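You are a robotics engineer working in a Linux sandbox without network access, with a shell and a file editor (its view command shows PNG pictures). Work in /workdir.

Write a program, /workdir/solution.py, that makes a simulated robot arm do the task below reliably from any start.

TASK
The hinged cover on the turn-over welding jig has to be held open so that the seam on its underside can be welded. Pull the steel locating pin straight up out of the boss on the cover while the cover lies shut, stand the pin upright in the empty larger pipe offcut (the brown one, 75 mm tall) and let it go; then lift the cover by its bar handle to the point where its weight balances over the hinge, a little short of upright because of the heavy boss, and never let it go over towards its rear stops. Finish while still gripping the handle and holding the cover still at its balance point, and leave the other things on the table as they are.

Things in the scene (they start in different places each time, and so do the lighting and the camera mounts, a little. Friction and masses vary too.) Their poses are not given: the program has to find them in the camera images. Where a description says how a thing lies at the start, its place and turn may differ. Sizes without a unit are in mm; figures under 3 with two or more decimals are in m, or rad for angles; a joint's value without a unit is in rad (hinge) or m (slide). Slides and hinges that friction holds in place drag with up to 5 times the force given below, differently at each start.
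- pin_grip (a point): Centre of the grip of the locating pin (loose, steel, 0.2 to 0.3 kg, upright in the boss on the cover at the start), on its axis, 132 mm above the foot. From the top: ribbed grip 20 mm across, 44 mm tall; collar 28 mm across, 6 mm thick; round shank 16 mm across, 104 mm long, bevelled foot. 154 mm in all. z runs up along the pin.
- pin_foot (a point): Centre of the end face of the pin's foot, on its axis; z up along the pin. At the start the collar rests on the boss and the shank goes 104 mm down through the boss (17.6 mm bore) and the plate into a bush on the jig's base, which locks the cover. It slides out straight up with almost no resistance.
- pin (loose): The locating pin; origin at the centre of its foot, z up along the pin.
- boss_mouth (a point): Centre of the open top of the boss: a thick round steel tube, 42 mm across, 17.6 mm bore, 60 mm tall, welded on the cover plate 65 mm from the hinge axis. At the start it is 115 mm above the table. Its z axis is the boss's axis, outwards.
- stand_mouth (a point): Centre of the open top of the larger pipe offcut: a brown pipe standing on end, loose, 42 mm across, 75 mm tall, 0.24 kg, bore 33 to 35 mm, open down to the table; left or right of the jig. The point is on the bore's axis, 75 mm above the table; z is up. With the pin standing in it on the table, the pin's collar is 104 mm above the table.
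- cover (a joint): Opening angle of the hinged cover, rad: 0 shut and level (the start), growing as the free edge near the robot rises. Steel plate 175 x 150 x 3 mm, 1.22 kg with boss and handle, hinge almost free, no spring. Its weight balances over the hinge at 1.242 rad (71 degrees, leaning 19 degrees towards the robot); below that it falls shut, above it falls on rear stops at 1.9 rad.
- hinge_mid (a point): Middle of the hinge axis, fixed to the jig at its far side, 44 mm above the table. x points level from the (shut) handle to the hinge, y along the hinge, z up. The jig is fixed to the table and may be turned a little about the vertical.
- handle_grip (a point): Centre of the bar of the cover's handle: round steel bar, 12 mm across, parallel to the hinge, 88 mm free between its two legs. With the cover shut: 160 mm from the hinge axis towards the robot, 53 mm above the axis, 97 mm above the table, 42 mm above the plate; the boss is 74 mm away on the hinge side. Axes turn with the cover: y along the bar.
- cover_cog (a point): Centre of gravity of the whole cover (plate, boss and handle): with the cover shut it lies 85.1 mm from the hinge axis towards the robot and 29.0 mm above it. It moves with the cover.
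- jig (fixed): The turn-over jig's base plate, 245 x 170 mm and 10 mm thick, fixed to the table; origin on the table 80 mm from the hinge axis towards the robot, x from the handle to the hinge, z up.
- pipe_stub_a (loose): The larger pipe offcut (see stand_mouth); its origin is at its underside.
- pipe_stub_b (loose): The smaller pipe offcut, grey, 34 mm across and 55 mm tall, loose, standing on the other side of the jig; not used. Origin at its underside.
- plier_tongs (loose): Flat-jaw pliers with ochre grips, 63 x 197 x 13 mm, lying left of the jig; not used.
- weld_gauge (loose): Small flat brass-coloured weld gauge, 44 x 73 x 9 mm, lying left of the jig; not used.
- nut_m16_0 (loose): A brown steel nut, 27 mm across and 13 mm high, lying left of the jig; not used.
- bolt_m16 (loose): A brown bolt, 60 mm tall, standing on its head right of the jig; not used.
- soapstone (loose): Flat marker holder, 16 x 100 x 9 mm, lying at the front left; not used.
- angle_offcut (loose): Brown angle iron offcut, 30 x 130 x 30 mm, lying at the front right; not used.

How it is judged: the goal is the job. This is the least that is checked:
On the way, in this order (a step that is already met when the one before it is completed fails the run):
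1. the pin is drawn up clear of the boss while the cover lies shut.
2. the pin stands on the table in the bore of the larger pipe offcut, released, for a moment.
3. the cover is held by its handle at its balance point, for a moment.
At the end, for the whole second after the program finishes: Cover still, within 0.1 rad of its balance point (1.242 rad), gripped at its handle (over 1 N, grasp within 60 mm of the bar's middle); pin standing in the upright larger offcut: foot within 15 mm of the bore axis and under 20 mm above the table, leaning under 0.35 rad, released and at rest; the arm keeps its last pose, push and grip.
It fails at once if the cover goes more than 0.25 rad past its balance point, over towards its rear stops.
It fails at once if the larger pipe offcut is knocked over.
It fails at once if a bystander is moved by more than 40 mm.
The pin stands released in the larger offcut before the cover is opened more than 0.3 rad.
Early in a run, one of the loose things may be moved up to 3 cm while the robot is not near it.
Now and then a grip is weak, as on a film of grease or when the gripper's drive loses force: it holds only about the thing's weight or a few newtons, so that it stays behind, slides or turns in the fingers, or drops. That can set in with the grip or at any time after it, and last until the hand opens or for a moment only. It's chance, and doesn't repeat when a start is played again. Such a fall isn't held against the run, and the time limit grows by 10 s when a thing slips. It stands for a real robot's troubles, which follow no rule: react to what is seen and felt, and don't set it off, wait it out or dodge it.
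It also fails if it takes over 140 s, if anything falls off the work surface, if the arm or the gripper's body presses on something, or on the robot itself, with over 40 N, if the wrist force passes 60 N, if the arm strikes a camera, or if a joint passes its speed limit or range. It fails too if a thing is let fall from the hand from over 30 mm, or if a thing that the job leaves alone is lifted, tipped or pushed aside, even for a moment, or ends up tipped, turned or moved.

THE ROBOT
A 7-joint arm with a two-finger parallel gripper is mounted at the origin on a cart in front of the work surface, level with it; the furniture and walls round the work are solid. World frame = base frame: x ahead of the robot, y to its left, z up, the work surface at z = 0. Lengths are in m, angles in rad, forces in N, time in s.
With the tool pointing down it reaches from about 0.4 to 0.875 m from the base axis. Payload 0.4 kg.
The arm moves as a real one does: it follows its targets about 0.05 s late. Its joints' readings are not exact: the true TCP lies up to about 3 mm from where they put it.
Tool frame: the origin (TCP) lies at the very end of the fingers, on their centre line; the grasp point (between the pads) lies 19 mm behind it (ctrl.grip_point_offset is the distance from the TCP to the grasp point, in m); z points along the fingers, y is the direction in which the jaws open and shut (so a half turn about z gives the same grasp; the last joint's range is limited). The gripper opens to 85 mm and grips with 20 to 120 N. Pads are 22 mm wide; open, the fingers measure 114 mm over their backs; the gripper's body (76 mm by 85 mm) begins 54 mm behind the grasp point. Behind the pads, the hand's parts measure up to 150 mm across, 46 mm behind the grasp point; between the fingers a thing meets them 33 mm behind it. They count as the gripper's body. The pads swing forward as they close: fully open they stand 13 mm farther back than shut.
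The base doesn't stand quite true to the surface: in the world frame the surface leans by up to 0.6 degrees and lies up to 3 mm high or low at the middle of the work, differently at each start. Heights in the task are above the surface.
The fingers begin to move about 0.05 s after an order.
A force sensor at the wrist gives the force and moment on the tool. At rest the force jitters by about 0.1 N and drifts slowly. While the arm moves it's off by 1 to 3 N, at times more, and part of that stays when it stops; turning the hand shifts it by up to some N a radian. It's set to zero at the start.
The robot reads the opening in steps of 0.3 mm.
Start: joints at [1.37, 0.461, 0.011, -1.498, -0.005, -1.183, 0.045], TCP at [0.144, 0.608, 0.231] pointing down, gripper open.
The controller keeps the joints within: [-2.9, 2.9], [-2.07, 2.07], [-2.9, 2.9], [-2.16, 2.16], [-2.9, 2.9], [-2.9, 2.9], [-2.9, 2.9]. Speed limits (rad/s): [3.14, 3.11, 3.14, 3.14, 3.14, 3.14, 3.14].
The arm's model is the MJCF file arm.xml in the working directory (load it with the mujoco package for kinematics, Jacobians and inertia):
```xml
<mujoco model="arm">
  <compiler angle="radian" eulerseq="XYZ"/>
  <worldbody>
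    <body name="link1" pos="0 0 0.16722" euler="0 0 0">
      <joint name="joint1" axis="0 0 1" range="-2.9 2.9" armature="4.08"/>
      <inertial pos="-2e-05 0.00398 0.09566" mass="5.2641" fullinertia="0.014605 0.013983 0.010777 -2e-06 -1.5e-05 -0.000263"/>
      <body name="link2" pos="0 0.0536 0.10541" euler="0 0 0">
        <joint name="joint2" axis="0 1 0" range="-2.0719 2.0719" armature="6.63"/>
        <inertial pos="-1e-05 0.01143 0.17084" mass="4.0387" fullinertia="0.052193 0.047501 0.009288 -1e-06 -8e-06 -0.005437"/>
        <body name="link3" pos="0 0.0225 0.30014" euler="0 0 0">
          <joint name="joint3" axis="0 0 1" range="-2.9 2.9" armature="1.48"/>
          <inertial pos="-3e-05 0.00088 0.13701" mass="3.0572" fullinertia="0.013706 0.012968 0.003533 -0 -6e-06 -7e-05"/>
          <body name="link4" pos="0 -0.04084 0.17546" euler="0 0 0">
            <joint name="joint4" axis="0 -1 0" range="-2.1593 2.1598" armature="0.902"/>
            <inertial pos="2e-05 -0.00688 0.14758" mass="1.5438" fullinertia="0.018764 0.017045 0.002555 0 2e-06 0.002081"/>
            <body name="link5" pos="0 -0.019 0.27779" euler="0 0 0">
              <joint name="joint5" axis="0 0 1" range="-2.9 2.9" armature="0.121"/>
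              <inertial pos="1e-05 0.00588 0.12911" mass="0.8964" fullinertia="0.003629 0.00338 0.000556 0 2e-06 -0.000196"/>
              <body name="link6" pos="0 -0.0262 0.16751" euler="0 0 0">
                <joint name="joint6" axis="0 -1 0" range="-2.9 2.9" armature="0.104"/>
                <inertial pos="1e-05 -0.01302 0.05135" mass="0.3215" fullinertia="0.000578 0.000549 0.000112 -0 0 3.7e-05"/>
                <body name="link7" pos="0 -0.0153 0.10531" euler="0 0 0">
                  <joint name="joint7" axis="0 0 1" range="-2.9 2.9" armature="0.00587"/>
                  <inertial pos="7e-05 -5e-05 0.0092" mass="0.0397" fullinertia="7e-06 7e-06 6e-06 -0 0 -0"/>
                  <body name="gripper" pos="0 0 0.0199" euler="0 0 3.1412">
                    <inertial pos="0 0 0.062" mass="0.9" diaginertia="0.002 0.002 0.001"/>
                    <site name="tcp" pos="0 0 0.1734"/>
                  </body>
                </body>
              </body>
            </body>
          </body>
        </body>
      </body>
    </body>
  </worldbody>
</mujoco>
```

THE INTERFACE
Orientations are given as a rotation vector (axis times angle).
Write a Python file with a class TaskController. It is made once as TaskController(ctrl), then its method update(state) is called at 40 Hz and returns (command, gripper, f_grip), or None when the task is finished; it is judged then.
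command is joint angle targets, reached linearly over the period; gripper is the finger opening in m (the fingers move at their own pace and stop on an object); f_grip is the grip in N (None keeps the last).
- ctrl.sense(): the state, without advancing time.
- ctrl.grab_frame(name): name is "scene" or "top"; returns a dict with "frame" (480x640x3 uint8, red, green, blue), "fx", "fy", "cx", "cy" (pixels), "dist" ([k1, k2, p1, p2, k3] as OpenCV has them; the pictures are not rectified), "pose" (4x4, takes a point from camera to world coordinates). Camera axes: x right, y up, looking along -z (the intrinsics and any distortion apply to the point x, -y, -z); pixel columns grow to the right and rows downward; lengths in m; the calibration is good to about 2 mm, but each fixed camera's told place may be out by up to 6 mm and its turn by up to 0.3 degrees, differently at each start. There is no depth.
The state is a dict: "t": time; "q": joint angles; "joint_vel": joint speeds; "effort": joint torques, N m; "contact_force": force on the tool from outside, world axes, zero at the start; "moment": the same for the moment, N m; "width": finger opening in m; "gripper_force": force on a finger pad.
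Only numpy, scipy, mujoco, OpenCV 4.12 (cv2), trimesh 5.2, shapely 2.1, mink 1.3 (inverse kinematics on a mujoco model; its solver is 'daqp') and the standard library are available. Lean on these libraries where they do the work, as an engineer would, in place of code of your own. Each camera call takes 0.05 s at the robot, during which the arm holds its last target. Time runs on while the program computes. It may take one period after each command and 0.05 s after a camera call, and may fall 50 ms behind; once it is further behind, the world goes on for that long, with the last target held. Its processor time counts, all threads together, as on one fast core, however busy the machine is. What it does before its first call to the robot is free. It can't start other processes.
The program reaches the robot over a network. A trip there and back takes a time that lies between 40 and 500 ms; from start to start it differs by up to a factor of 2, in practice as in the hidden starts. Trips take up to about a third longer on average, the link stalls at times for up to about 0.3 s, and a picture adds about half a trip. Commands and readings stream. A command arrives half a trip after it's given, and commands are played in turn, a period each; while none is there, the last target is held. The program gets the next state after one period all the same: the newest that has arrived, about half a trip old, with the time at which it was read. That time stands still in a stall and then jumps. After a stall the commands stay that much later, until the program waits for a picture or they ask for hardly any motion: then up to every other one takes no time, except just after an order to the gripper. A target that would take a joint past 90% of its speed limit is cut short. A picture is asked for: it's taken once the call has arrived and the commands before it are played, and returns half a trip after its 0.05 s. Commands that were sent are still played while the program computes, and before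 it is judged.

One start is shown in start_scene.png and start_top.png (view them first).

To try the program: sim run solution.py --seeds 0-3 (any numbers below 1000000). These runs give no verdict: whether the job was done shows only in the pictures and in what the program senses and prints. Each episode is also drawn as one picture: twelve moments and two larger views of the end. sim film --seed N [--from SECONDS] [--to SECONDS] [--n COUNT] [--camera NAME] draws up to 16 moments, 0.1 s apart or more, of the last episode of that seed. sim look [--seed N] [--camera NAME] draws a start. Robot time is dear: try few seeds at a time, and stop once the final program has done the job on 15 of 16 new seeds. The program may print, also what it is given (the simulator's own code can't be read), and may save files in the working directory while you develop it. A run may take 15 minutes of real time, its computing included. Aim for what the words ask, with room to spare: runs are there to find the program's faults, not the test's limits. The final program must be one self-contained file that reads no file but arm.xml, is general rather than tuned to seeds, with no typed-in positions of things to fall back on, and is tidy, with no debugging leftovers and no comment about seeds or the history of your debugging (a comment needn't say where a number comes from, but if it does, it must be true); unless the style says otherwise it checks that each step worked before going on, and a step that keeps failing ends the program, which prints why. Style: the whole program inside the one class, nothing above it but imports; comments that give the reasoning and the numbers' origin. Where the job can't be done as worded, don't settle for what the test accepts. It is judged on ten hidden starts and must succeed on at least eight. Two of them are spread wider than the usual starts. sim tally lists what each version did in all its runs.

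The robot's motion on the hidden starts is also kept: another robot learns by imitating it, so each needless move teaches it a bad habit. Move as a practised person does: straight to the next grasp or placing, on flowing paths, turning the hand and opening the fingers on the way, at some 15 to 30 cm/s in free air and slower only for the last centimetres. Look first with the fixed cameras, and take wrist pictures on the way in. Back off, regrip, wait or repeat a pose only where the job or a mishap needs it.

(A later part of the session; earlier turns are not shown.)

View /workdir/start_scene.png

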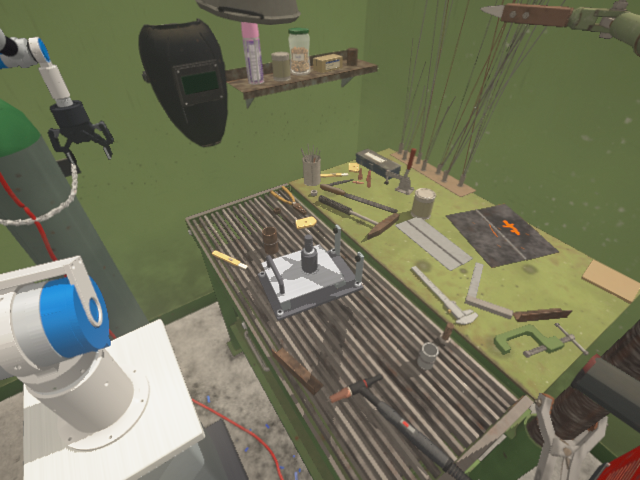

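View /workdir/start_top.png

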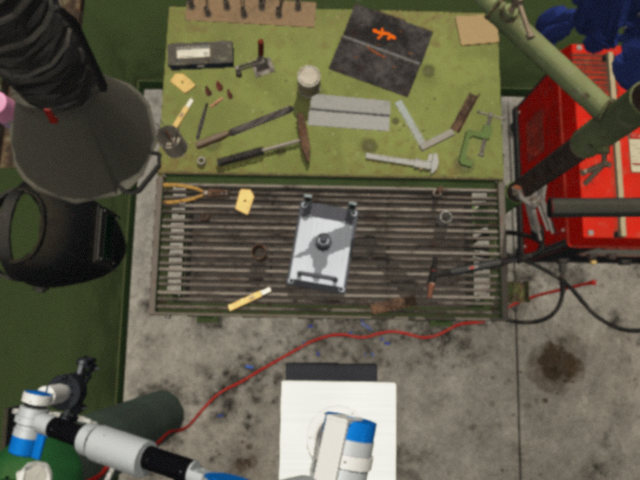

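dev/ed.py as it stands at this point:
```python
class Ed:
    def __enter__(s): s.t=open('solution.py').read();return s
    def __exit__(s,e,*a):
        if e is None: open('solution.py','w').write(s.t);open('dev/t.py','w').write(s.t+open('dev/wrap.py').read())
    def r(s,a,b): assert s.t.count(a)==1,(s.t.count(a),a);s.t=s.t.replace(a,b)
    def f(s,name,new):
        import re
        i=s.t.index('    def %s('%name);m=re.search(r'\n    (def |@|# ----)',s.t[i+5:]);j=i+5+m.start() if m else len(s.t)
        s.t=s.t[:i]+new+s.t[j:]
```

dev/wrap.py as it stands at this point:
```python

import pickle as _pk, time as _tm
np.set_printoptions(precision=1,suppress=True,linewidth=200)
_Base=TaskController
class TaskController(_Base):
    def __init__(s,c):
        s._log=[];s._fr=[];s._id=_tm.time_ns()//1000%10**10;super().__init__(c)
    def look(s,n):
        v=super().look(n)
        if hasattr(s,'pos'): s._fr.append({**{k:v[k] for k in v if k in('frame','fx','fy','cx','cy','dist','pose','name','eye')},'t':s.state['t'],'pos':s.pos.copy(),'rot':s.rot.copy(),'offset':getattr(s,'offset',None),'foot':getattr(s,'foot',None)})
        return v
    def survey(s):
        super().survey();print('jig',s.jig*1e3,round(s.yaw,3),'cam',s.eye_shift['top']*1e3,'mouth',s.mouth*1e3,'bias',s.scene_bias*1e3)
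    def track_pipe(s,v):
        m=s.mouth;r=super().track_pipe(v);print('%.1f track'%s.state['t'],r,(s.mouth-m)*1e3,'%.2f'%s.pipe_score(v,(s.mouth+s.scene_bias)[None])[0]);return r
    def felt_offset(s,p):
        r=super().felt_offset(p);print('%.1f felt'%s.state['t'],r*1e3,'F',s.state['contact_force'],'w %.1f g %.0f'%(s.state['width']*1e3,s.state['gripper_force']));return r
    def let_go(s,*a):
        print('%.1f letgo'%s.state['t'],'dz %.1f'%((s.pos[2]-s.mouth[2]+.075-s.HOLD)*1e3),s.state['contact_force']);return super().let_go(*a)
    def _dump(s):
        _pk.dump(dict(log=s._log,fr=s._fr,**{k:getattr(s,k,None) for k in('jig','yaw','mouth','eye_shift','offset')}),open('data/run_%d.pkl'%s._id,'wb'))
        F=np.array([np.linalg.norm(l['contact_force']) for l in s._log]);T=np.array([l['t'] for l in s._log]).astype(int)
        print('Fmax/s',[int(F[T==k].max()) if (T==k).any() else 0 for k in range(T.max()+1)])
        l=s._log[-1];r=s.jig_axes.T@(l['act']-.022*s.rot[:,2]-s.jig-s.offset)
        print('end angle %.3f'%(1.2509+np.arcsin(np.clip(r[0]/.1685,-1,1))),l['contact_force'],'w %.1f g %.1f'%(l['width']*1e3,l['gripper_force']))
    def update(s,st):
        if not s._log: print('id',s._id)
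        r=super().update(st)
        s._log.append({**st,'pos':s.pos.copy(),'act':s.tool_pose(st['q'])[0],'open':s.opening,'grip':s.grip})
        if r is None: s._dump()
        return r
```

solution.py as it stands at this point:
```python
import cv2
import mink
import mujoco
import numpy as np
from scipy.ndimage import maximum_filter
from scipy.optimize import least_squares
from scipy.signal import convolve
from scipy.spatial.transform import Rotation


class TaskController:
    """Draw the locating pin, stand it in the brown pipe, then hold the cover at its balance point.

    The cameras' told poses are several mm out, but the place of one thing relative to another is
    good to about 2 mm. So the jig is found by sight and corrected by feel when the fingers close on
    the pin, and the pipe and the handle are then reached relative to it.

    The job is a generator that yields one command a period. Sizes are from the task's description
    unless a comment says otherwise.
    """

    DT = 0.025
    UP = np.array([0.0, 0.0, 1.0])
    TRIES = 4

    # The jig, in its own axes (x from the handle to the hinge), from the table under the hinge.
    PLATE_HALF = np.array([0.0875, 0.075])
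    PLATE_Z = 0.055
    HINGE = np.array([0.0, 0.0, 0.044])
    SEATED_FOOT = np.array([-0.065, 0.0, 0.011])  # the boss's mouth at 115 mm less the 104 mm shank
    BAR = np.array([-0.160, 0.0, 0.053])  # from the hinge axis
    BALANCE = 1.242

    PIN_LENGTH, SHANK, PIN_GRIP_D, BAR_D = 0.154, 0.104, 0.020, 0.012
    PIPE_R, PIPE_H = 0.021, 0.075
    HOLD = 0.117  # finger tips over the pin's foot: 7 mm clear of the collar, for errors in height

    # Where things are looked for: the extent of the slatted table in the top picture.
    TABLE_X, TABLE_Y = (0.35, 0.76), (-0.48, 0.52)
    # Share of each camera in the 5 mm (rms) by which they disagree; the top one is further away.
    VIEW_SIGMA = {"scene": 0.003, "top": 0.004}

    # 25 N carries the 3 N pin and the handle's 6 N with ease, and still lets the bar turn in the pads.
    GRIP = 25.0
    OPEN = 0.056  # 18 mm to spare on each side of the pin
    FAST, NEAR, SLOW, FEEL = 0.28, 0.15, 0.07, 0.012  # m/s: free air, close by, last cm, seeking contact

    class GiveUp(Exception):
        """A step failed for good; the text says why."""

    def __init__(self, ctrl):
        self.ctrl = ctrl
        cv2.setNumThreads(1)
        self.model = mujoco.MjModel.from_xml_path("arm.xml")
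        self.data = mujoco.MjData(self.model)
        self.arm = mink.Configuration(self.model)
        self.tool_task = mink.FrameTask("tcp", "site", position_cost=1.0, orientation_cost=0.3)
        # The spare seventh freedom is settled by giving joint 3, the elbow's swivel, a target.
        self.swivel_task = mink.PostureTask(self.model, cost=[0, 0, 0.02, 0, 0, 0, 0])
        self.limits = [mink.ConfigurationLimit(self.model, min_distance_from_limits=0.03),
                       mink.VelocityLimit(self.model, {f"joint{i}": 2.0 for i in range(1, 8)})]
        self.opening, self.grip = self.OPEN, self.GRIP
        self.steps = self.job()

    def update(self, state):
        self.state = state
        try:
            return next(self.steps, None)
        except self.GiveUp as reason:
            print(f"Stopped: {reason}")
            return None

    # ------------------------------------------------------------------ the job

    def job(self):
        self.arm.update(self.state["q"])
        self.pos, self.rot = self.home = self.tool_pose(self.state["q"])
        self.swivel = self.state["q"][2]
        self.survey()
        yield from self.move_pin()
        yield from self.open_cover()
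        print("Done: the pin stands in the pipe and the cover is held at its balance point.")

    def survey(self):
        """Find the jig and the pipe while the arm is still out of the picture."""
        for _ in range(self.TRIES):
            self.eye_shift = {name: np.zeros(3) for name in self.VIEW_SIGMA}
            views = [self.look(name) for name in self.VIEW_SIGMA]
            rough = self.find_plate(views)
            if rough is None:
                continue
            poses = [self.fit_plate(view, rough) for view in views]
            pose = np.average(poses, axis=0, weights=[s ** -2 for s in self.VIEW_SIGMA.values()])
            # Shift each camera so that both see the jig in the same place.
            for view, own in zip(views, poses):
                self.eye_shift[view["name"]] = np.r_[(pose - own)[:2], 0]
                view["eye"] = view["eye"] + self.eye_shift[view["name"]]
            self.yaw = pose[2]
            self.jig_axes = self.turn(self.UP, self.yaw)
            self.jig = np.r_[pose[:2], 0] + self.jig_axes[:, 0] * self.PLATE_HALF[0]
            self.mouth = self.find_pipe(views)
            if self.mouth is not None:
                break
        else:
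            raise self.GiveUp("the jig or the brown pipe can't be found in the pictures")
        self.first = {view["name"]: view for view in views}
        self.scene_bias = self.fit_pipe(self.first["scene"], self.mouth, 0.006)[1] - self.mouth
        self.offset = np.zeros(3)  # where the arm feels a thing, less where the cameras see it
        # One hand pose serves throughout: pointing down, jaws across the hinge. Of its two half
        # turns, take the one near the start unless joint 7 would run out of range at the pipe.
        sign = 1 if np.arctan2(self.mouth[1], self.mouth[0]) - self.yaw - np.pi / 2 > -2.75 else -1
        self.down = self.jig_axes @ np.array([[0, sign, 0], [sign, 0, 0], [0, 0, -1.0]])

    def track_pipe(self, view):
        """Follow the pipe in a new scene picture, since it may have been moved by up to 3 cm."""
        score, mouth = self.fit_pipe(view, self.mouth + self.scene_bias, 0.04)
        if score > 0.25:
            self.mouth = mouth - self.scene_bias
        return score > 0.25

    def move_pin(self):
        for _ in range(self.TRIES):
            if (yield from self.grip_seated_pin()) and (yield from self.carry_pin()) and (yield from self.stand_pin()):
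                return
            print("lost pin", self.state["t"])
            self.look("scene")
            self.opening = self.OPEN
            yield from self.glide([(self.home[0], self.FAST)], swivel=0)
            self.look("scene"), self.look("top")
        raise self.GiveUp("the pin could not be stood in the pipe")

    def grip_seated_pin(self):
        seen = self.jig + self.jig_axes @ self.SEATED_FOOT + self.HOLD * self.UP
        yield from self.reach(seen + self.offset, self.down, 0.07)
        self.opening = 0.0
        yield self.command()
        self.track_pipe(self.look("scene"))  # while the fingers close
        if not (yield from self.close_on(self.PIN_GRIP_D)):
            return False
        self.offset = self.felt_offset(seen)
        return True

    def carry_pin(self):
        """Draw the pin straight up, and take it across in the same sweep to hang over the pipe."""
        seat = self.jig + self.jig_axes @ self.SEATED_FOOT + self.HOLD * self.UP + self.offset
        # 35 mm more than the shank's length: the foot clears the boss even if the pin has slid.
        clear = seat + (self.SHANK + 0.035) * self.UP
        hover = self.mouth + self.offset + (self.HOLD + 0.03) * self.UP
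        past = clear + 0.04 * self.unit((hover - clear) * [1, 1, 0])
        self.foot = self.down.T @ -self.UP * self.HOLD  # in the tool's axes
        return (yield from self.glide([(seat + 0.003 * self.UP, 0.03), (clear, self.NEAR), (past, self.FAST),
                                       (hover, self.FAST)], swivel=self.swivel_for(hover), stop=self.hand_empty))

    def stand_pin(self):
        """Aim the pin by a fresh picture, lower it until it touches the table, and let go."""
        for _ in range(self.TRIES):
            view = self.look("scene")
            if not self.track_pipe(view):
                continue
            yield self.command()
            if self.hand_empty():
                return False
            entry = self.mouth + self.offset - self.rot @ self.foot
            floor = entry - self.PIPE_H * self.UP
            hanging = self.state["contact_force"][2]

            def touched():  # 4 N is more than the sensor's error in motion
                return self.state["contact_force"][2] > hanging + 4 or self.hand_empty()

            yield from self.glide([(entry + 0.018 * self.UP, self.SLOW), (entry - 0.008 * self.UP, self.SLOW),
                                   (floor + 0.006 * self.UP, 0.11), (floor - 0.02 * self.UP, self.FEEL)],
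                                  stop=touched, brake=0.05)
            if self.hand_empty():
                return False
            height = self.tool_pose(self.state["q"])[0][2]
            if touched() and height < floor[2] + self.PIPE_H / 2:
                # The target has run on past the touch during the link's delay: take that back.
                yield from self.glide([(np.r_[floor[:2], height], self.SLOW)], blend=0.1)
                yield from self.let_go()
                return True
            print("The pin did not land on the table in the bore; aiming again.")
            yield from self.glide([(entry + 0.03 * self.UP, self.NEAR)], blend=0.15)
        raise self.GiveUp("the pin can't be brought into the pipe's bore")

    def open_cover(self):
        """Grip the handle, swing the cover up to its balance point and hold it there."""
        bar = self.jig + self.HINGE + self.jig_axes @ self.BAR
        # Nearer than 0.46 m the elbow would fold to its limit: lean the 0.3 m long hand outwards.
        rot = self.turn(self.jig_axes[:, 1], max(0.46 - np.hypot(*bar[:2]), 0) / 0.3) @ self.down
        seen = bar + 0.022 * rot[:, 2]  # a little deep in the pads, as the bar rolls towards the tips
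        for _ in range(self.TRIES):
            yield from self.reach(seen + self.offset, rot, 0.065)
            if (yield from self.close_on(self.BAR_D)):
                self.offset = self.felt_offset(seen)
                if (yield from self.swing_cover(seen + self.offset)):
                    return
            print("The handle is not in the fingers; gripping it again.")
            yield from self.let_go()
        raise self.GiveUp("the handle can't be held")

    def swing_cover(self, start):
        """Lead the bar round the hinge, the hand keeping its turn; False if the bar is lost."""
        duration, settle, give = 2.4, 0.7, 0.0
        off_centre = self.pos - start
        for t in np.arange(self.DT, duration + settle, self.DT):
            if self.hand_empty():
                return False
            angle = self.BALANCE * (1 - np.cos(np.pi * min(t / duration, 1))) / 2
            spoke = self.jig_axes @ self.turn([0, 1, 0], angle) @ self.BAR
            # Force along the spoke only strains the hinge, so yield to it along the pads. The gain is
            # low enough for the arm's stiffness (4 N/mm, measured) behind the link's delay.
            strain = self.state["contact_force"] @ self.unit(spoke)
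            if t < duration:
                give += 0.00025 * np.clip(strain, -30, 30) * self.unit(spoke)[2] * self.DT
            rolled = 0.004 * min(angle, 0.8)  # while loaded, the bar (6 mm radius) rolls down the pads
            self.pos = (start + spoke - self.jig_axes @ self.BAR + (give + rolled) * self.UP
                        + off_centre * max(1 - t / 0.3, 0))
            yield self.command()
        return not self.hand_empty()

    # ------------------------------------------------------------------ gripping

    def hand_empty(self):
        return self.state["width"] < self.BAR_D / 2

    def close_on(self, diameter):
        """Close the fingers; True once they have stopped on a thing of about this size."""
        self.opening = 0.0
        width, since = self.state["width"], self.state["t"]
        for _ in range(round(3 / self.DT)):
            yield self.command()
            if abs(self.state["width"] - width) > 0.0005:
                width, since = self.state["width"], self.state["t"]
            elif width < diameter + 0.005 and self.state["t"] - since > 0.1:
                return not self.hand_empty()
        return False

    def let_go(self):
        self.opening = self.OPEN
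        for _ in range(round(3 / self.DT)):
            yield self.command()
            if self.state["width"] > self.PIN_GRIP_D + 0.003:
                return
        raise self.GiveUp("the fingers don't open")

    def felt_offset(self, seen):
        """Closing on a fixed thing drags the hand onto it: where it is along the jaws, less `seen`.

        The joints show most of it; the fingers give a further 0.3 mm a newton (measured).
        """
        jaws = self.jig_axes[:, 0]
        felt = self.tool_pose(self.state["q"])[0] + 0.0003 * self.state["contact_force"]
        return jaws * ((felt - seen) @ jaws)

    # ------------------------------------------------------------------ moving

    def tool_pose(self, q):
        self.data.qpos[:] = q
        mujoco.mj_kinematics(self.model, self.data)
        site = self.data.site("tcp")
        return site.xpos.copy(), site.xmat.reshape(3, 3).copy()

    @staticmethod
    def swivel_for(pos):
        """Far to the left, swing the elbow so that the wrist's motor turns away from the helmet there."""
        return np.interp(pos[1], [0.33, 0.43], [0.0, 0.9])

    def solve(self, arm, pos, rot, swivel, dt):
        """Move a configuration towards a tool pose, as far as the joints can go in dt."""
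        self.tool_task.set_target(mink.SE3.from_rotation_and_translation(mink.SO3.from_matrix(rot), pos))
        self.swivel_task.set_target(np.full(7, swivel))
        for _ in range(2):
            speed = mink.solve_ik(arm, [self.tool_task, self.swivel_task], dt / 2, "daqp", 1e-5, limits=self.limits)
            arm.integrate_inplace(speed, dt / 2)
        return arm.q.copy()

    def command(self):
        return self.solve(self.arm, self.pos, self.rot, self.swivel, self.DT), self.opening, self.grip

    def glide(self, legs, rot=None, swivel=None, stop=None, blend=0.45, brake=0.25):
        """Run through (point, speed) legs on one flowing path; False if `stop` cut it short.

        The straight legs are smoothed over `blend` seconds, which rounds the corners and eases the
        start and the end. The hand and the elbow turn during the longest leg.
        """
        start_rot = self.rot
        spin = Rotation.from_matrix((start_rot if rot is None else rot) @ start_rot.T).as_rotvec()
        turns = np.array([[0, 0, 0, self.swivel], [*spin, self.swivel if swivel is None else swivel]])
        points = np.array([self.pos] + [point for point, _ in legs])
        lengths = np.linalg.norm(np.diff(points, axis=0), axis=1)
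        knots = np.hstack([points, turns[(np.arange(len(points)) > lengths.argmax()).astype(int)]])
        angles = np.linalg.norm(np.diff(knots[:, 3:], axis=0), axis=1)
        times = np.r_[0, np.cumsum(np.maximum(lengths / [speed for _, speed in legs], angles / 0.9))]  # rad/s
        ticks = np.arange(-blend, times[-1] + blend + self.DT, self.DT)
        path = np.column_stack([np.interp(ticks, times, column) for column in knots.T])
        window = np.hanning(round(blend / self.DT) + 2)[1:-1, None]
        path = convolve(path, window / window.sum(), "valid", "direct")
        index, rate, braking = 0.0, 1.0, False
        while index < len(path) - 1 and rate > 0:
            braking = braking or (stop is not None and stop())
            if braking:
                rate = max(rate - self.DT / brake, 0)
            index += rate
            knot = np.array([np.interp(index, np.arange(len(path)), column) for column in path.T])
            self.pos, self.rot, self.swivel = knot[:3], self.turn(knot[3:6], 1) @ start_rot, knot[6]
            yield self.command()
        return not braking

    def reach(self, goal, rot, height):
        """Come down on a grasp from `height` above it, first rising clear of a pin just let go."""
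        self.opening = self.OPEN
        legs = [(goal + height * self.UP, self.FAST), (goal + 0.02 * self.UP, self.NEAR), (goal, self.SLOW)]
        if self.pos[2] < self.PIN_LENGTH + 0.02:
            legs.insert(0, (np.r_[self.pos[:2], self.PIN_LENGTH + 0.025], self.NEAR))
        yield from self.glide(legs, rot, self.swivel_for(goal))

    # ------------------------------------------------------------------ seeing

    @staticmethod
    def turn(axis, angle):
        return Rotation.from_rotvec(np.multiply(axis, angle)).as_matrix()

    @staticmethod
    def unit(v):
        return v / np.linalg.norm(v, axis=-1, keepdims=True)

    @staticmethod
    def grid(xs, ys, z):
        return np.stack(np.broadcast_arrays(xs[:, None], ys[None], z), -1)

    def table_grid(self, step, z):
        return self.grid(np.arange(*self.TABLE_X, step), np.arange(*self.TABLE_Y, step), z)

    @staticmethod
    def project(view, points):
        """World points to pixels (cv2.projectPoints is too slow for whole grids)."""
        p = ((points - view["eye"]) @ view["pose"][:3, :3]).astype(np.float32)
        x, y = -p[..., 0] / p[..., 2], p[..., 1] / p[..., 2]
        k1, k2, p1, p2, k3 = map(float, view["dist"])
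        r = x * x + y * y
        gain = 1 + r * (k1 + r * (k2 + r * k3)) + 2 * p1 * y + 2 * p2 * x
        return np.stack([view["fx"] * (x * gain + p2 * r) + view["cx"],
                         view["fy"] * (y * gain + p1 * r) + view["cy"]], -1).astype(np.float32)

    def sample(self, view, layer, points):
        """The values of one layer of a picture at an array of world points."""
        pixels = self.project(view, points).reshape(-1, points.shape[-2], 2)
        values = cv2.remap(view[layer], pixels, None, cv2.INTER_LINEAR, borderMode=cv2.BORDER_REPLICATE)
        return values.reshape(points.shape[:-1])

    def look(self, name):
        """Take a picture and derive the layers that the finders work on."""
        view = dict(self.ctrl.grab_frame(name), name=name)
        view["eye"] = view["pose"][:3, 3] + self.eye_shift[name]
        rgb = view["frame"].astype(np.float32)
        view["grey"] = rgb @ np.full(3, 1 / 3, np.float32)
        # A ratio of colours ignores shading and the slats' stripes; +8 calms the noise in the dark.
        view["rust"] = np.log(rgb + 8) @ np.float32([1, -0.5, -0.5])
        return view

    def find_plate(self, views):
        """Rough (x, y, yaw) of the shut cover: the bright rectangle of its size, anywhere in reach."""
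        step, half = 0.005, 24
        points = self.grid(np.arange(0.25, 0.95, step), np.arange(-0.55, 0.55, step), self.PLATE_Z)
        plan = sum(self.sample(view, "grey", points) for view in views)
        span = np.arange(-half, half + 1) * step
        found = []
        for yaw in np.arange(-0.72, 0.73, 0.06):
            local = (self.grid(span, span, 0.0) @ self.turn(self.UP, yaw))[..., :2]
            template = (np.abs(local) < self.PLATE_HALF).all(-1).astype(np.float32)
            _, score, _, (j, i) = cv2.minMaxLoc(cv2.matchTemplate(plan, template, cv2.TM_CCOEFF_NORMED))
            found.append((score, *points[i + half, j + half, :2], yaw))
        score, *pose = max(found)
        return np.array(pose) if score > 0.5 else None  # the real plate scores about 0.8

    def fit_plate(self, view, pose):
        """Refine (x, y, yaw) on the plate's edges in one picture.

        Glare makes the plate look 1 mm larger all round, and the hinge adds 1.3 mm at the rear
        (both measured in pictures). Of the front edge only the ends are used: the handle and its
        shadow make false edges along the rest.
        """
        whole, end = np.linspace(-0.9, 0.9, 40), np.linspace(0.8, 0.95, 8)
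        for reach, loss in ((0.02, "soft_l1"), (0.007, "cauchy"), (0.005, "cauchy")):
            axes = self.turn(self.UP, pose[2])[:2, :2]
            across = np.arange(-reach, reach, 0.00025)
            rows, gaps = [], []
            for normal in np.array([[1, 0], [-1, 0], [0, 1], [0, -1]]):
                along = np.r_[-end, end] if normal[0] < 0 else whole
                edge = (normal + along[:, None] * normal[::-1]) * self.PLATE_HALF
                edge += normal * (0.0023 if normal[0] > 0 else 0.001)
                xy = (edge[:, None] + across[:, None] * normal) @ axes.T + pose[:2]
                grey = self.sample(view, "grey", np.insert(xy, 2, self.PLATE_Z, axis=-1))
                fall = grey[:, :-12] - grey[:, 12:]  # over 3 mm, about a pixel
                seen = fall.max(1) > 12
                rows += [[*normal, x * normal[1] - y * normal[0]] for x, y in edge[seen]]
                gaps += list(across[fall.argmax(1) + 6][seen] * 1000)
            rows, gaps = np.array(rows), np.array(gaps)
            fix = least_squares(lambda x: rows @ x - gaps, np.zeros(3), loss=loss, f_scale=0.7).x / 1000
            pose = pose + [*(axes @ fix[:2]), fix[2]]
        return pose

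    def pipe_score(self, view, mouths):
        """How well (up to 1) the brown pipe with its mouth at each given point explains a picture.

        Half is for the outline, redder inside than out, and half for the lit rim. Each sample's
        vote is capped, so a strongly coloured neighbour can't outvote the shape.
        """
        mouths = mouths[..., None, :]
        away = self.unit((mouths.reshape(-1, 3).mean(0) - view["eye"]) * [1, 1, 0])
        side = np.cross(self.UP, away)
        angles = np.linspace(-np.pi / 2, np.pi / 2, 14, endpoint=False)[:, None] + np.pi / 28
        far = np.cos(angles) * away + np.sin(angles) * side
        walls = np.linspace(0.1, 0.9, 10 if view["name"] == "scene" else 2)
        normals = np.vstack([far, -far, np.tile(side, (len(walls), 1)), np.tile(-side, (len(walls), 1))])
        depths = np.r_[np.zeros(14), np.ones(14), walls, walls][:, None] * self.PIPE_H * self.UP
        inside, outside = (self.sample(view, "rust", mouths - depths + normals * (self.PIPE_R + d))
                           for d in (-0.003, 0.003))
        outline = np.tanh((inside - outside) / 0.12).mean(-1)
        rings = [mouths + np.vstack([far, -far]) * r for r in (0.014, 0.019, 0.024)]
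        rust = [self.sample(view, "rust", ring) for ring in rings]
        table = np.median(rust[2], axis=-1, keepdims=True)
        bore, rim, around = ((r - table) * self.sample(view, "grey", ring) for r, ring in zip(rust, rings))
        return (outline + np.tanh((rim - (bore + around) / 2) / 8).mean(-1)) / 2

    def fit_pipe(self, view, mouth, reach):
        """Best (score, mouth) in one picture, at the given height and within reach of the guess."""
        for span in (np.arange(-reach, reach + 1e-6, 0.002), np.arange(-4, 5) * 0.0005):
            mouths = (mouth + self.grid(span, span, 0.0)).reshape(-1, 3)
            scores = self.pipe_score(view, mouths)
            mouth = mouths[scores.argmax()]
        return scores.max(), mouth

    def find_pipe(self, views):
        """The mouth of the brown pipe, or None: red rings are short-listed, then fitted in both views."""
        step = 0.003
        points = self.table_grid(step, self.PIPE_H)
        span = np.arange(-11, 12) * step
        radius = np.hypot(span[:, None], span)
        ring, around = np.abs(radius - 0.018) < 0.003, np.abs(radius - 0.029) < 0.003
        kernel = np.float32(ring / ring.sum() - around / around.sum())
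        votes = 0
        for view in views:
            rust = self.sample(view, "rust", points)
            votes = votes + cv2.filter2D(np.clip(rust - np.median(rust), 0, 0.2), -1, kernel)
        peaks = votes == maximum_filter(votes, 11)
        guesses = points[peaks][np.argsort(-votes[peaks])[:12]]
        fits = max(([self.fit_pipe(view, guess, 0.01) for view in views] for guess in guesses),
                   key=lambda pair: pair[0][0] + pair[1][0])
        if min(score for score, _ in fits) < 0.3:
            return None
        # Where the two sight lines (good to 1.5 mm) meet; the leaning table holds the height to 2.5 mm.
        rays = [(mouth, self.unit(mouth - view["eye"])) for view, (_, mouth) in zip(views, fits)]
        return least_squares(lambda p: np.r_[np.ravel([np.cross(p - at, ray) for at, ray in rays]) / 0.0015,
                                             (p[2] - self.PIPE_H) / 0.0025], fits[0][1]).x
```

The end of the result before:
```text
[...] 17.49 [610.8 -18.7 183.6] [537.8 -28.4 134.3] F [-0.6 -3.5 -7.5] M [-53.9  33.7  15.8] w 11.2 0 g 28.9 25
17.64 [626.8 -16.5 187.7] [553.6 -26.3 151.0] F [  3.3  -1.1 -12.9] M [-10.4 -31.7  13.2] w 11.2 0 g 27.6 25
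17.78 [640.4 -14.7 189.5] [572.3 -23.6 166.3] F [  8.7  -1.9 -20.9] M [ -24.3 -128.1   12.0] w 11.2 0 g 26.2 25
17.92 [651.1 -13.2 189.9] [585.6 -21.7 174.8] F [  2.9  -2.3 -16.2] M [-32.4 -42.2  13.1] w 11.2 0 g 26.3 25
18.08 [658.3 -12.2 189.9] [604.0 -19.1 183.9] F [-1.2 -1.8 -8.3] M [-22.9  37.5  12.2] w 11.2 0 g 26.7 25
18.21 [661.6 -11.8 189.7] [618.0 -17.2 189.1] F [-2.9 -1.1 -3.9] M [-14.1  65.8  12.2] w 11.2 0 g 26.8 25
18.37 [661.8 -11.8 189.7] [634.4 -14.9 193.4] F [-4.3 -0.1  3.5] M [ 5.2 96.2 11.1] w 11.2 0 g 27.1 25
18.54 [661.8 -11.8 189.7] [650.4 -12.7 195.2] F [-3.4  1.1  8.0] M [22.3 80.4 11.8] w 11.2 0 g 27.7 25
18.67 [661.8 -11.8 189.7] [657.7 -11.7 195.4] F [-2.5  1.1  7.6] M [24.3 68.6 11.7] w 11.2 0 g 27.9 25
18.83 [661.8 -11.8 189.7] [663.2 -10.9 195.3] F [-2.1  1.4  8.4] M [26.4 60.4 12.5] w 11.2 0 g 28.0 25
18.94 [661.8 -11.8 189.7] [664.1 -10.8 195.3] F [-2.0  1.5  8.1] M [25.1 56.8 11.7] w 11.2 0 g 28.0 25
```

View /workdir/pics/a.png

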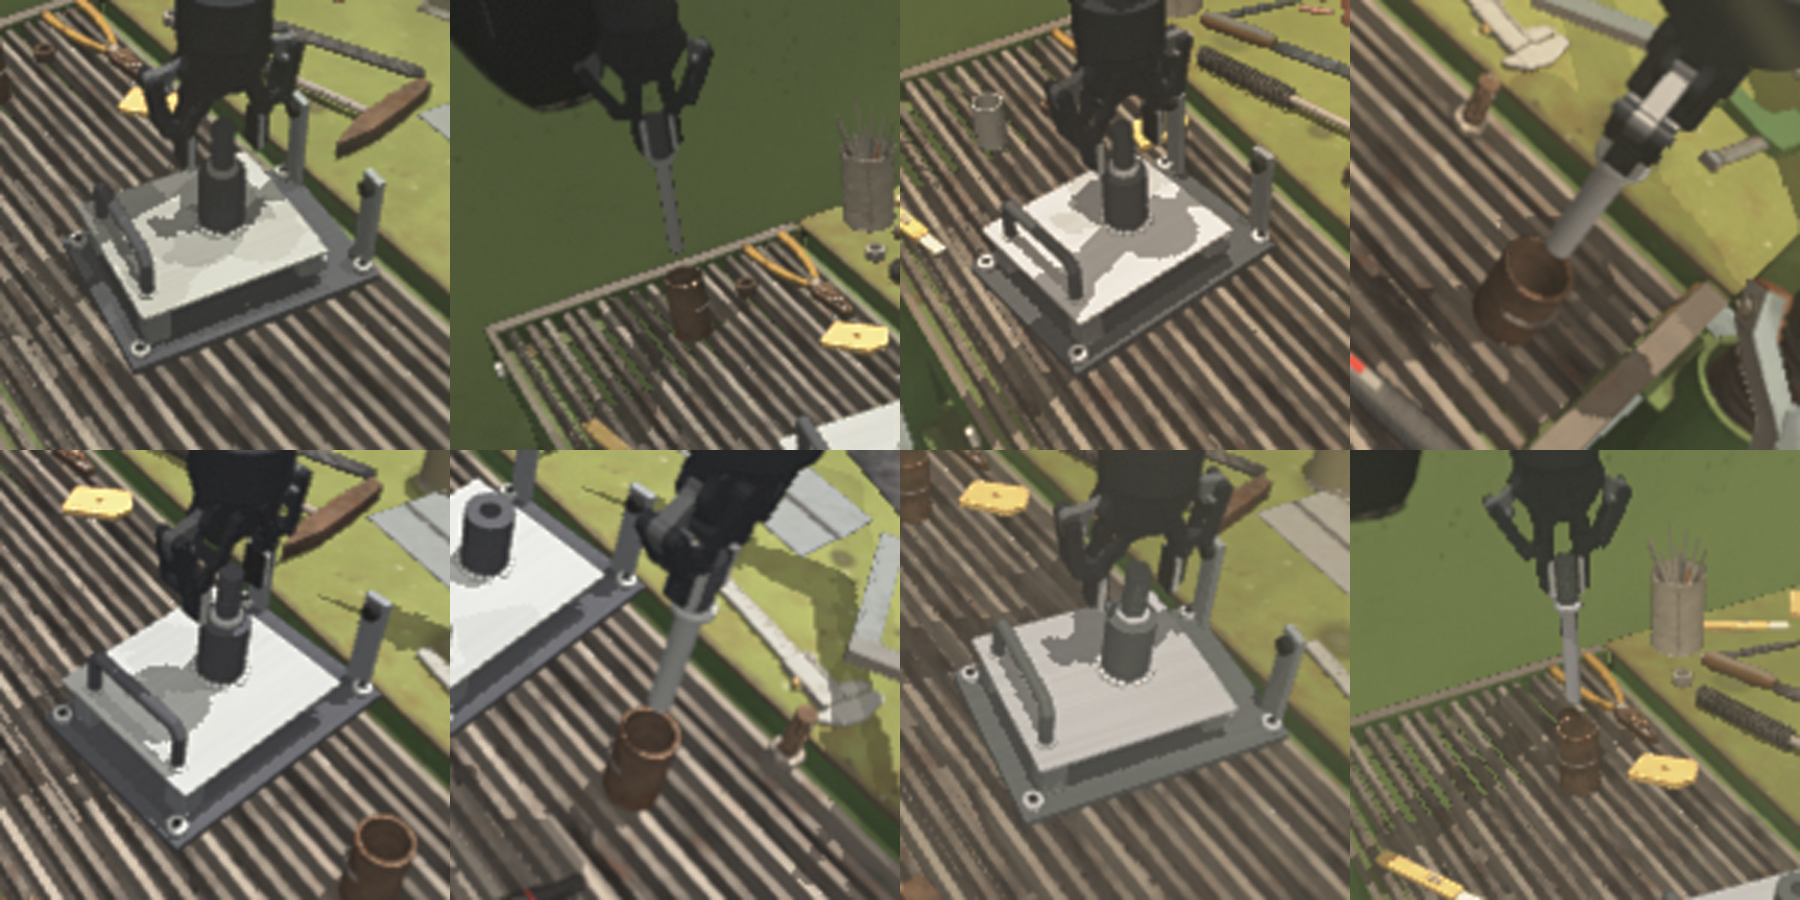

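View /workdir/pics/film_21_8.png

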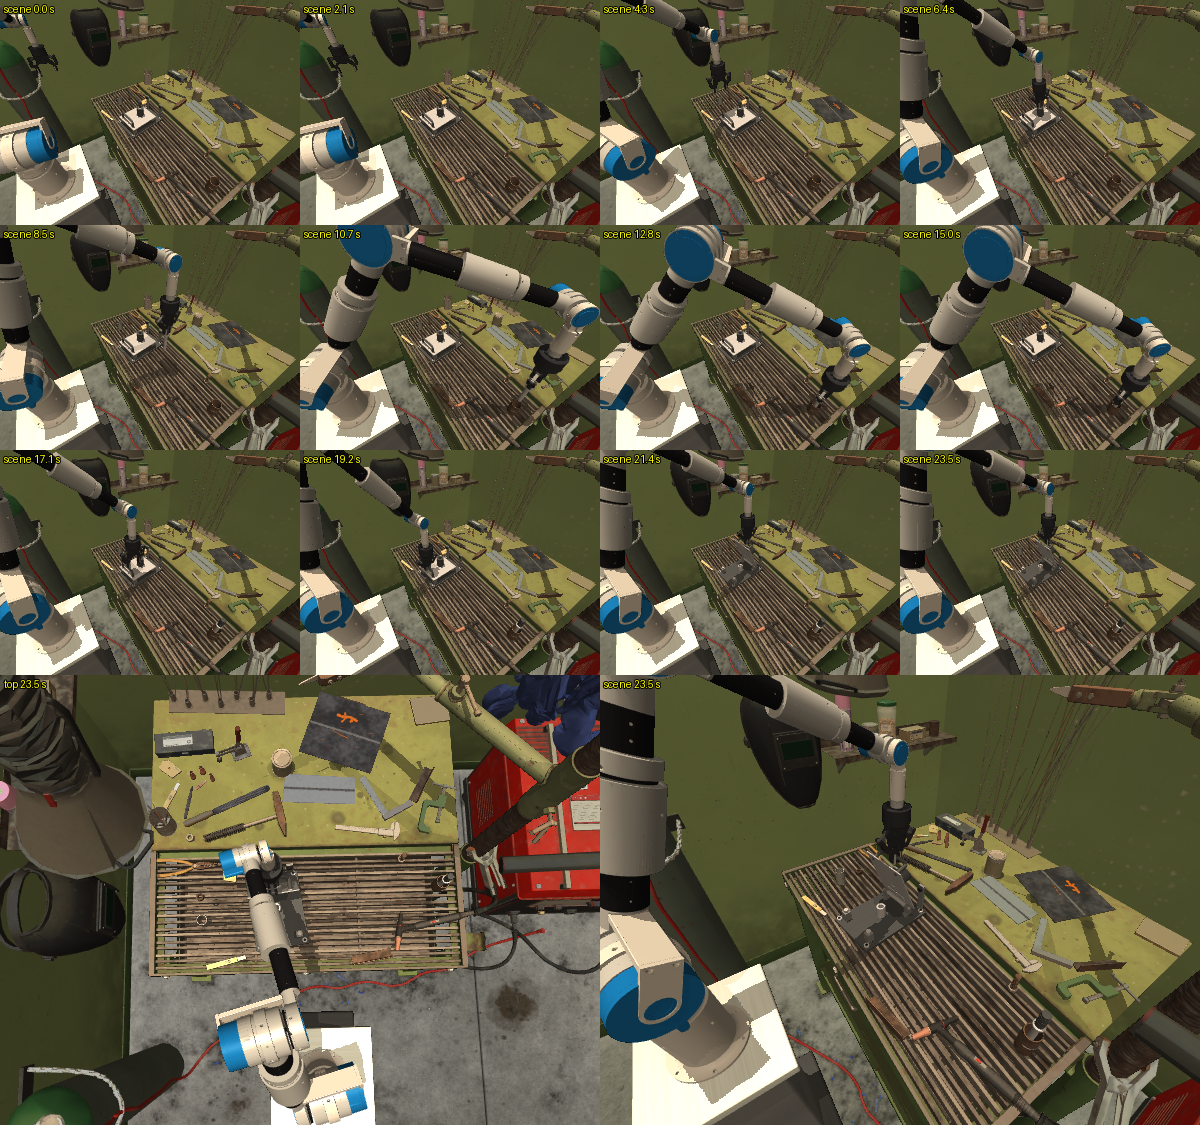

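```bash
cd /workdir; cat > dev/e1.py <<'E'
from ed import Ed
w=open('dev/wrap.py').read().replace("s.scene_bias*1e3","s.pipe_seen['scene']*1e3-s.mouth*1e3").replace(",'%.2f'%s.pipe_score(v,(s.mouth+s.scene_bias)[None])[0]",",'%.2f'%s.pipe_score(v,(s.mouth-s.first_mouth+s.pipe_seen[v['name']])[None])[0]");open('dev/wrap.py','w').write(w)
with Ed() as e:
    e.r('''        self.scene_bias = self.fit_pipe(self.first["scene"], self.mouth, 0.006)[1] - self.mouth
''','''        self.first_mouth = self.mouth
        self.pipe_seen = {view["name"]: self.fit_pipe(view, self.mouth, 0.006)[1] for view in views}
''')
    e.f('track_pipe','''    def track_pipe(self, view):
        """The pipe may be moved by up to 3 cm: add its shift since this camera's first picture."""
        before = self.pipe_seen[view["name"]]
        score, now = self.fit_pipe(view, before, 0.04)
        if score > 0.25:
            self.mouth = self.first_mouth + now - before
        return score > 0.25
''')
    e.r('self.track_pipe(self.look("scene"))  #','self.track_pipe(self.look("top"))  #')
    e.r('''        if min(score for score, _ in fits) < 0.3:
''','''        # The views differ by up to 7 mm; by more if the pipe was moved between the two pictures.
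        if min(score for score, _ in fits) < 0.25 or np.linalg.norm(fits[0][1] - fits[1][1]) > tolerance:
''')
    e.r('''                   key=lambda pair: pair[0][0] + pair[1][0])
''','''                   key=lambda pair: pair[0][0] + pair[1][0])
        fits = [self.fit_pipe(view, mouth, 0.02) for view, (_, mouth) in zip(views, fits)]
''')
    e.r('def find_pipe(self, views)','def find_pipe(self, views, tolerance)')
    e.r('self.find_pipe(views)','self.find_pipe(views, 0.009 + 0.004 * attempt)')
    e.r('''        for _ in range(self.TRIES):
            self.eye_shift''','''        for attempt in range(self.TRIES):
            self.eye_shift''')
    e.r('''(floor + 0.006 * self.UP, 0.11), (floor - 0.02 * self.UP, self.FEEL)],
                                  stop=touched, brake=0.05)
''','''(floor + 0.005 * self.UP, 0.11), (floor - 0.002 * self.UP, 0.025)],
                                  stop=touched, brake=0.05)
            yield from self.creep_down(touched, floor[2] - 0.02)
''')
    e.r("rolled = 0.004","rolled = 0.002")
    e.r('''    def reach(self''','''    def creep_down(self, touched, lowest):
        """Sink until `touched`. The target never leads the arm by over 4 mm, which is about 16 N."""
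        for _ in range(round(5 / self.DT)):
            if touched() or self.pos[2] < lowest:
                return
            if self.pos[2] > self.tool_pose(self.state["q"])[0][2] - 0.004:
                self.pos = self.pos - self.FEEL * self.DT * self.UP
            yield self.command()

    def reach(self''')
E
python dev/e1.py; sim run dev/t.py --seeds 16-27 | grep -v -e printed -e drawn
```

```text
seed 16: ran (20.27 s, 0.06 s of it while the program computed)
  peaks (forces smoothed over 0.04 s; joint_speed as a share of its limit): {'wrist_N': 27.67, 'joint_speed': 0.2}
    id 6970970322
    jig [651.8 -14.1   0. ] -0.076 cam [3.4 6.5 0. ] mouth [511.2 226.3  75.2] bias [1. 0. 0.]
    5.2 track True [ -6.5 -17.    0. ] 0.61
    6.1 felt [ 0. -0.  0.] F [-0.1 -0.   3.1] w 19.3 g 27
    8.4 track True [-1. -2.  0.] 0.52
    11.7 letgo dz -1.1 [-1.2 -0.   4.4]
    15.4 felt [-1.5  0.1 -0. ] F [-3.5 -0.1 10.5] w 11.2 g 31
    Done: the pin stands in the pipe and the cover is held at its balance point.
    Fmax/s [0, 0, 1, 1, 2, 1, 7, 6, 6, 2, 4, 22, 22, 1, 1, 11, 21, 29, 13]
    end angle 1.224 [-2.9 -8.2  5.3] w 11.2 g 29.7
seed 17: ran (31.3 s, 0.06 s of it while the program computed)
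  peaks (forces smoothed over 0.04 s; joint_speed as a share of its limit): {'wrist_N': 32.88, 'joint_speed': 0.21}
    id 6970971048
    jig [661.8 -42.6   0. ] -0.067 cam [4.8 0.7 0. ] mouth [537.1 201.8  75.9] bias [-0.5  0.5  0. ]
    5.1 track True [  0.5 -17.5   0. ] 0.58
    6.1 felt [ 1.4 -0.1  0. ] F [2.1 0.2 1.3] w 19.3 g 27
    lost pin 7.5583
    16.8 track True [0.5 0.5 0. ] 0.57
    17.6 felt [ 1.5 -0.1  0. ] F [-0.   0.6  3.2] w 19.3 g 27
    20.0 track True [0. 0. 0.] 0.54
    22.8 letgo dz 3.9 [-5.7 -0.1 32.3]
    26.5 felt [ 2.1 -0.1  0. ] F [ 0.6 -0.4  2.3] w 11.2 g 33
    Done: the pin stands in the pipe and the cover is held at its balance point.
    Fmax/s [0, 1, 1, 1, 2, 6, 10, 8, 1, 2, 1, 1, 0, 1, 1, 3, 1, 6, 8, 6, 2, 2, 33, 33, 2, 1, 4, 14, 15, 8]
    end angle 1.234 [-2.8 -5.3  2.3] w 11.2 g 30.0
seed 18: ran (19.67 s, 0.06 s of it while the program computed)
  peaks (forces smoothed over 0.04 s; joint_speed as a share of its limit): {'wrist_N': 27.24, 'joint_speed': 0.19}
    id 6970970572
    jig [594.4  20.5   0. ] -0.206 cam [ 0.6 -5.3  0. ] mouth [546.7 274.4  76.1] bias [1.5 1.  0. ]
    4.7 track True [ 4. 30.  0.] 0.64
    5.7 felt [-2.7  0.6 -0. ] F [-4.8  1.8 14.4] w 19.3 g 27
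    8.2 track True [-1. -2.  0.] 0.32
    11.0 letgo dz 4.0 [-5.2 -0.6 25.4]
    14.9 felt [-1.5  0.3 -0. ] F [ 1.5 -1.8  3. ] w 11.2 g 34
    Done: the pin stands in the pipe and the cover is held at its balance point.
    Fmax/s [0, 1, 4, 1, 1, 21, 15, 5, 2, 2, 25, 27, 1, 1, 4, 15, 16, 16]
    end angle 1.244 [-2.8 -1.1  5.9] w 11.2 g 31.2
seed 19: ran (18.72 s, 0.06 s of it while the program computed)
  peaks (forces smoothed over 0.04 s; joint_speed as a share of its limit): {'wrist_N': 17.41, 'joint_speed': 0.19}
    id 6971048286
    jig [593.3  35.9   0. ] -0.213 cam [-6.8 -5.4  0. ] mouth [484.5 237.9  75.1] bias [0.5 0.  0. ]
    4.6 track True [19.  11.5  0. ] 0.49
    5.5 felt [ 3.4 -0.7  0. ] F [4.6 0.8 6.4] w 19.3 g 28
    7.7 track True [-0.5  0.   0. ] 0.60
    10.4 letgo dz 1.1 [-3.7 -0.4 16.4]
    14.0 felt [ 3.3 -0.7  0. ] F [-0.8  0.5  4.3] w 11.2 g 33
    Done: the pin stands in the pipe and the cover is held at its balance point.
    Fmax/s [0, 1, 4, 1, 1, 9, 8, 4, 3, 3, 17, 1, 4, 4, 15, 16, 13, 7]
    end angle 1.249 [-2.8 -3.1  6.1] w 11.2 g 29.7
seed 20: ran (21.91 s, 0.06 s of it while the program computed)
  peaks (forces smoothed over 0.04 s; joint_speed as a share of its limit): {'wrist_N': 31.94, 'joint_speed': 0.22}
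    id 7011625131
    jig [607.8   0.8   0. ] 0.015 cam [1.4 3.8 0. ] mouth [ 599.9 -329.8   75.7] bias [1.  0.5 0. ]
    5.2 track True [ -1. -24.   0.] 0.47
    6.3 felt [0.1 0.  0. ] F [-0.1 -0.3  2.6] w 19.3 g 27
    9.0 track True [-0.5 -0.   0. ] 0.71
    12.4 letgo dz 2.1 [-2.9  1.4 14.7]
    17.0 felt [-1. -0. -0.] F [-3.  -1.7 10.4] w 11.2 g 32
    Done: the pin stands in the pipe and the cover is held at its balance point.
    Fmax/s [0, 0, 4, 1, 2, 1, 2, 8, 3, 3, 2, 4, 15, 8, 1, 1, 13, 15, 22, 32, 10]
    end angle 1.229 [-2.3 -6.1  8.6] w 11.2 g 30.6
seed 21: ran (19.62 s, 0.05 s of it while the program computed)
  peaks (forces smoothed over 0.04 s; joint_speed as a share of its limit): {'wrist_N': 18.97, 'joint_speed': 0.18}
    id 7014238313
    jig [664.8   3.2   0. ] -0.207 cam [-0.8  0.   0. ] mouth [ 583.4 -263.2   73.9] bias [ 0.  -1.5  0. ]
    4.8 track True [ 17.  -25.5   0. ] 0.62
    5.5 felt [-3.7  0.8 -0. ] F [-6.3  3.2 15.6] w 19.3 g 27
    8.1 track True [-0.5 -0.   0. ] 0.77
    10.9 letgo dz 2.5 [-3.2  1.4 18.5]
    14.9 felt [-2.2  0.5 -0. ] F [ 1.9 -2.9  3.1] w 11.2 g 34
    Done: the pin stands in the pipe and the cover is held at its balance point.
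    Fmax/s [0, 2, 1, 3, 2, 19, 17, 5, 3, 2, 19, 18, 2, 1, 5, 15, 11, 9]
    end angle 1.248 [-1.4  0.9  5.5] w 11.2 g 30.2
seed 22: ran (20.84 s, 0.07 s of it while the program computed)
  peaks (forces smoothed over 0.04 s; joint_speed as a share of its limit): {'wrist_N': 23.37, 'joint_speed': 0.23}
    id 7015395396
    jig [635.3 -31.8   0. ] 0.071 cam [-5.3  0.3  0. ] mouth [523.5 382.4  73.2] bias [ 1. -2.  0.]
    4.7 track True [ 17.5 -11.    0. ] 0.67
    5.9 felt [9.8 0.7 0. ] F [13.8  1.4 -2.4] w 19.3 g 28
    9.1 track True [-0.5  0.5  0. ] 0.46
    11.8 letgo dz 1.6 [-1.5 -1.4 10. ]
    16.1 felt [4.8 0.3 0. ] F [-7.4 -3.1 20.1] w 11.2 g 32
    Done: the pin stands in the pipe and the cover is held at its balance point.
    Fmax/s [0, 2, 1, 1, 1, 15, 14, 4, 3, 2, 2, 14, 13, 2, 1, 15, 22, 20, 26, 6]
    end angle 1.227 [-2.9  1.9  5.9] w 11.2 g 29.0
seed 23: ran (20.74 s, 0.06 s of it while the program computed)
  peaks (forces smoothed over 0.04 s; joint_speed as a share of its limit): {'wrist_N': 18.38, 'joint_speed': 0.21}
    id 7065859843
    jig [655.9   2.2   0. ] -0.197 cam [-1.3  4.8  0. ] mouth [605.  380.2  76. ] bias [-1.  0.  0.]
    4.9 track True [ 12. -21.   0.] 0.55
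    5.6 felt [ 0.2 -0.   0. ] F [0.  0.2 2.6] w 19.3 g 27
    8.4 track True [-1.5 -0.   0. ] 0.42
    11.8 letgo dz -2.7 [-2.6 -0.4 12.8]
    16.0 felt [-1.8  0.4 -0. ] F [-4.2  3.5 11.5] w 11.2 g 31
    Done: the pin stands in the pipe and the cover is held at its balance point.
    Fmax/s [0, 1, 1, 1, 1, 2, 6, 5, 3, 2, 3, 13, 13, 2, 1, 14, 18, 17, 13, 6]
    end angle 1.243 [-1.9  1.6  5.7] w 11.2 g 28.1
seed 24: ran (21.37 s, 0.06 s of it while the program computed)
  peaks (forces smoothed over 0.04 s; joint_speed as a share of its limit): {'wrist_N': 16.64, 'joint_speed': 0.22}
    id 7067089156
    jig [634.4  -7.2   0. ] 0.012 cam [-1.3 -5.5  0. ] mouth [ 542.3 -388.7   76. ] bias [1.5 0.  0. ]
    5.0 track True [-10. -28.   0.] 0.59
    5.8 felt [6.2 0.1 0. ] F [ 8.  -0.4  1.3] w 19.3 g 28
    8.9 track True [0.  0.5 0. ] 0.66
    12.3 letgo dz -3.8 [-1.8  0.7  8.7]
    16.6 felt [4.6 0.1 0. ] F [-3.7  1.4 11.9] w 11.2 g 32
    Done: the pin stands in the pipe and the cover is held at its balance point.
    Fmax/s [0, 1, 3, 1, 1, 12, 9, 5, 2, 2, 2, 2, 17, 2, 2, 1, 15, 16, 14, 8]
    end angle 1.239 [-2.3 -5.6  1.7] w 11.2 g 28.0
seed 25: ran (22.06 s, 0.06 s of it while the program computed)
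  peaks (forces smoothed over 0.04 s; joint_speed as a share of its limit): {'wrist_N': 22.32, 'joint_speed': 0.27}
    id 7072981880
    jig [ 615.5 -126.3    0. ] -0.071 cam [-1.9 -2.6  0. ] mouth [ 587.2 -402.7   75.5] bias [0.5 0.  0. ]
    5.6 track True [ 16. -13.   0.] 0.61
    6.7 felt [ 6.3 -0.4  0. ] F [ 8.5 -0.1  1.3] w 19.3 g 28
    9.4 track True [-0.5  0.   0. ] 0.77
    12.7 letgo dz 0.6 [-1.6  1.   6.9]
    17.1 felt [ 3.5 -0.2  0. ] F [-4.7  2.8 17.6] w 11.2 g 32
    Done: the pin stands in the pipe and the cover is held at its balance point.
    Fmax/s [0, 0, 1, 2, 1, 1, 8, 10, 5, 2, 2, 1, 7, 7, 2, 2, 1, 19, 18, 25, 13]
    end angle 1.228 [-1.9 10.5  7.4] w 11.2 g 30.6
seed 26: ran (22.21 s, 0.06 s of it while the program computed)
  peaks (forces smoothed over 0.04 s; joint_speed as a share of its limit): {'wrist_N': 23.46, 'joint_speed': 0.23}
    id 7072809226
    jig [638.8 -20.2   0. ] 0.104 cam [-0.8 -1.   0. ] mouth [460.1 389.7  73.4] bias [ 0.  -1.5  0. ]
    5.2 track True [19. 11.  0.] 0.62
    6.1 felt [11.6  1.2  0. ] F [16.1  2.9 -3.1] w 19.3 g 28
    9.5 track True [-1.  -1.5  0. ] 0.53
    12.7 letgo dz 9.9 [-0.4 -0.2  3.9]
    17.3 felt [5.4 0.6 0. ] F [-9.1 -1.  20.8] w 11.2 g 32
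    Done: the pin stands in the pipe and the cover is held at its balance point.
    Fmax/s [0, 0, 4, 1, 1, 1, 27, 11, 3, 3, 2, 3, 4, 3, 3, 2, 1, 24, 22, 20, 15]
    end angle 1.234 [-3.   6.8 10. ] w 11.2 g 29.8
seed 27: ran (22.33 s, 0.06 s of it while the program computed)
  peaks (forces smoothed over 0.04 s; joint_speed as a share of its limit): {'wrist_N': 19.17, 'joint_speed': 0.2}
    id 7119932745
    jig [657.8 -28.6   0. ] -0.085 cam [-2.6  4.3  0. ] mouth [470.  393.2  75.7] bias [2.  0.5 0. ]
    5.3 track True [ 11.5 -25.    0. ] 0.56
    6.4 felt [-1.9  0.2 -0. ] F [-4.1  1.6  9.6] w 19.3 g 27
    9.4 track True [-0.  -0.5  0. ] 0.60
    12.8 letgo dz 0.8 [-3.1 -0.8 13.9]
    17.4 felt [-1.1  0.1 -0. ] F [ 0.5 -0.2  3.9] w 11.2 g 34
    Done: the pin stands in the pipe and the cover is held at its balance point.
    Fmax/s [0, 0, 1, 1, 4, 1, 10, 10, 4, 3, 2, 2, 14, 14, 2, 1, 1, 6, 16, 19, 10]
    end angle 1.236 [-3.1 -6.2  2.5] w 11.2 g 31.6
12 run
```

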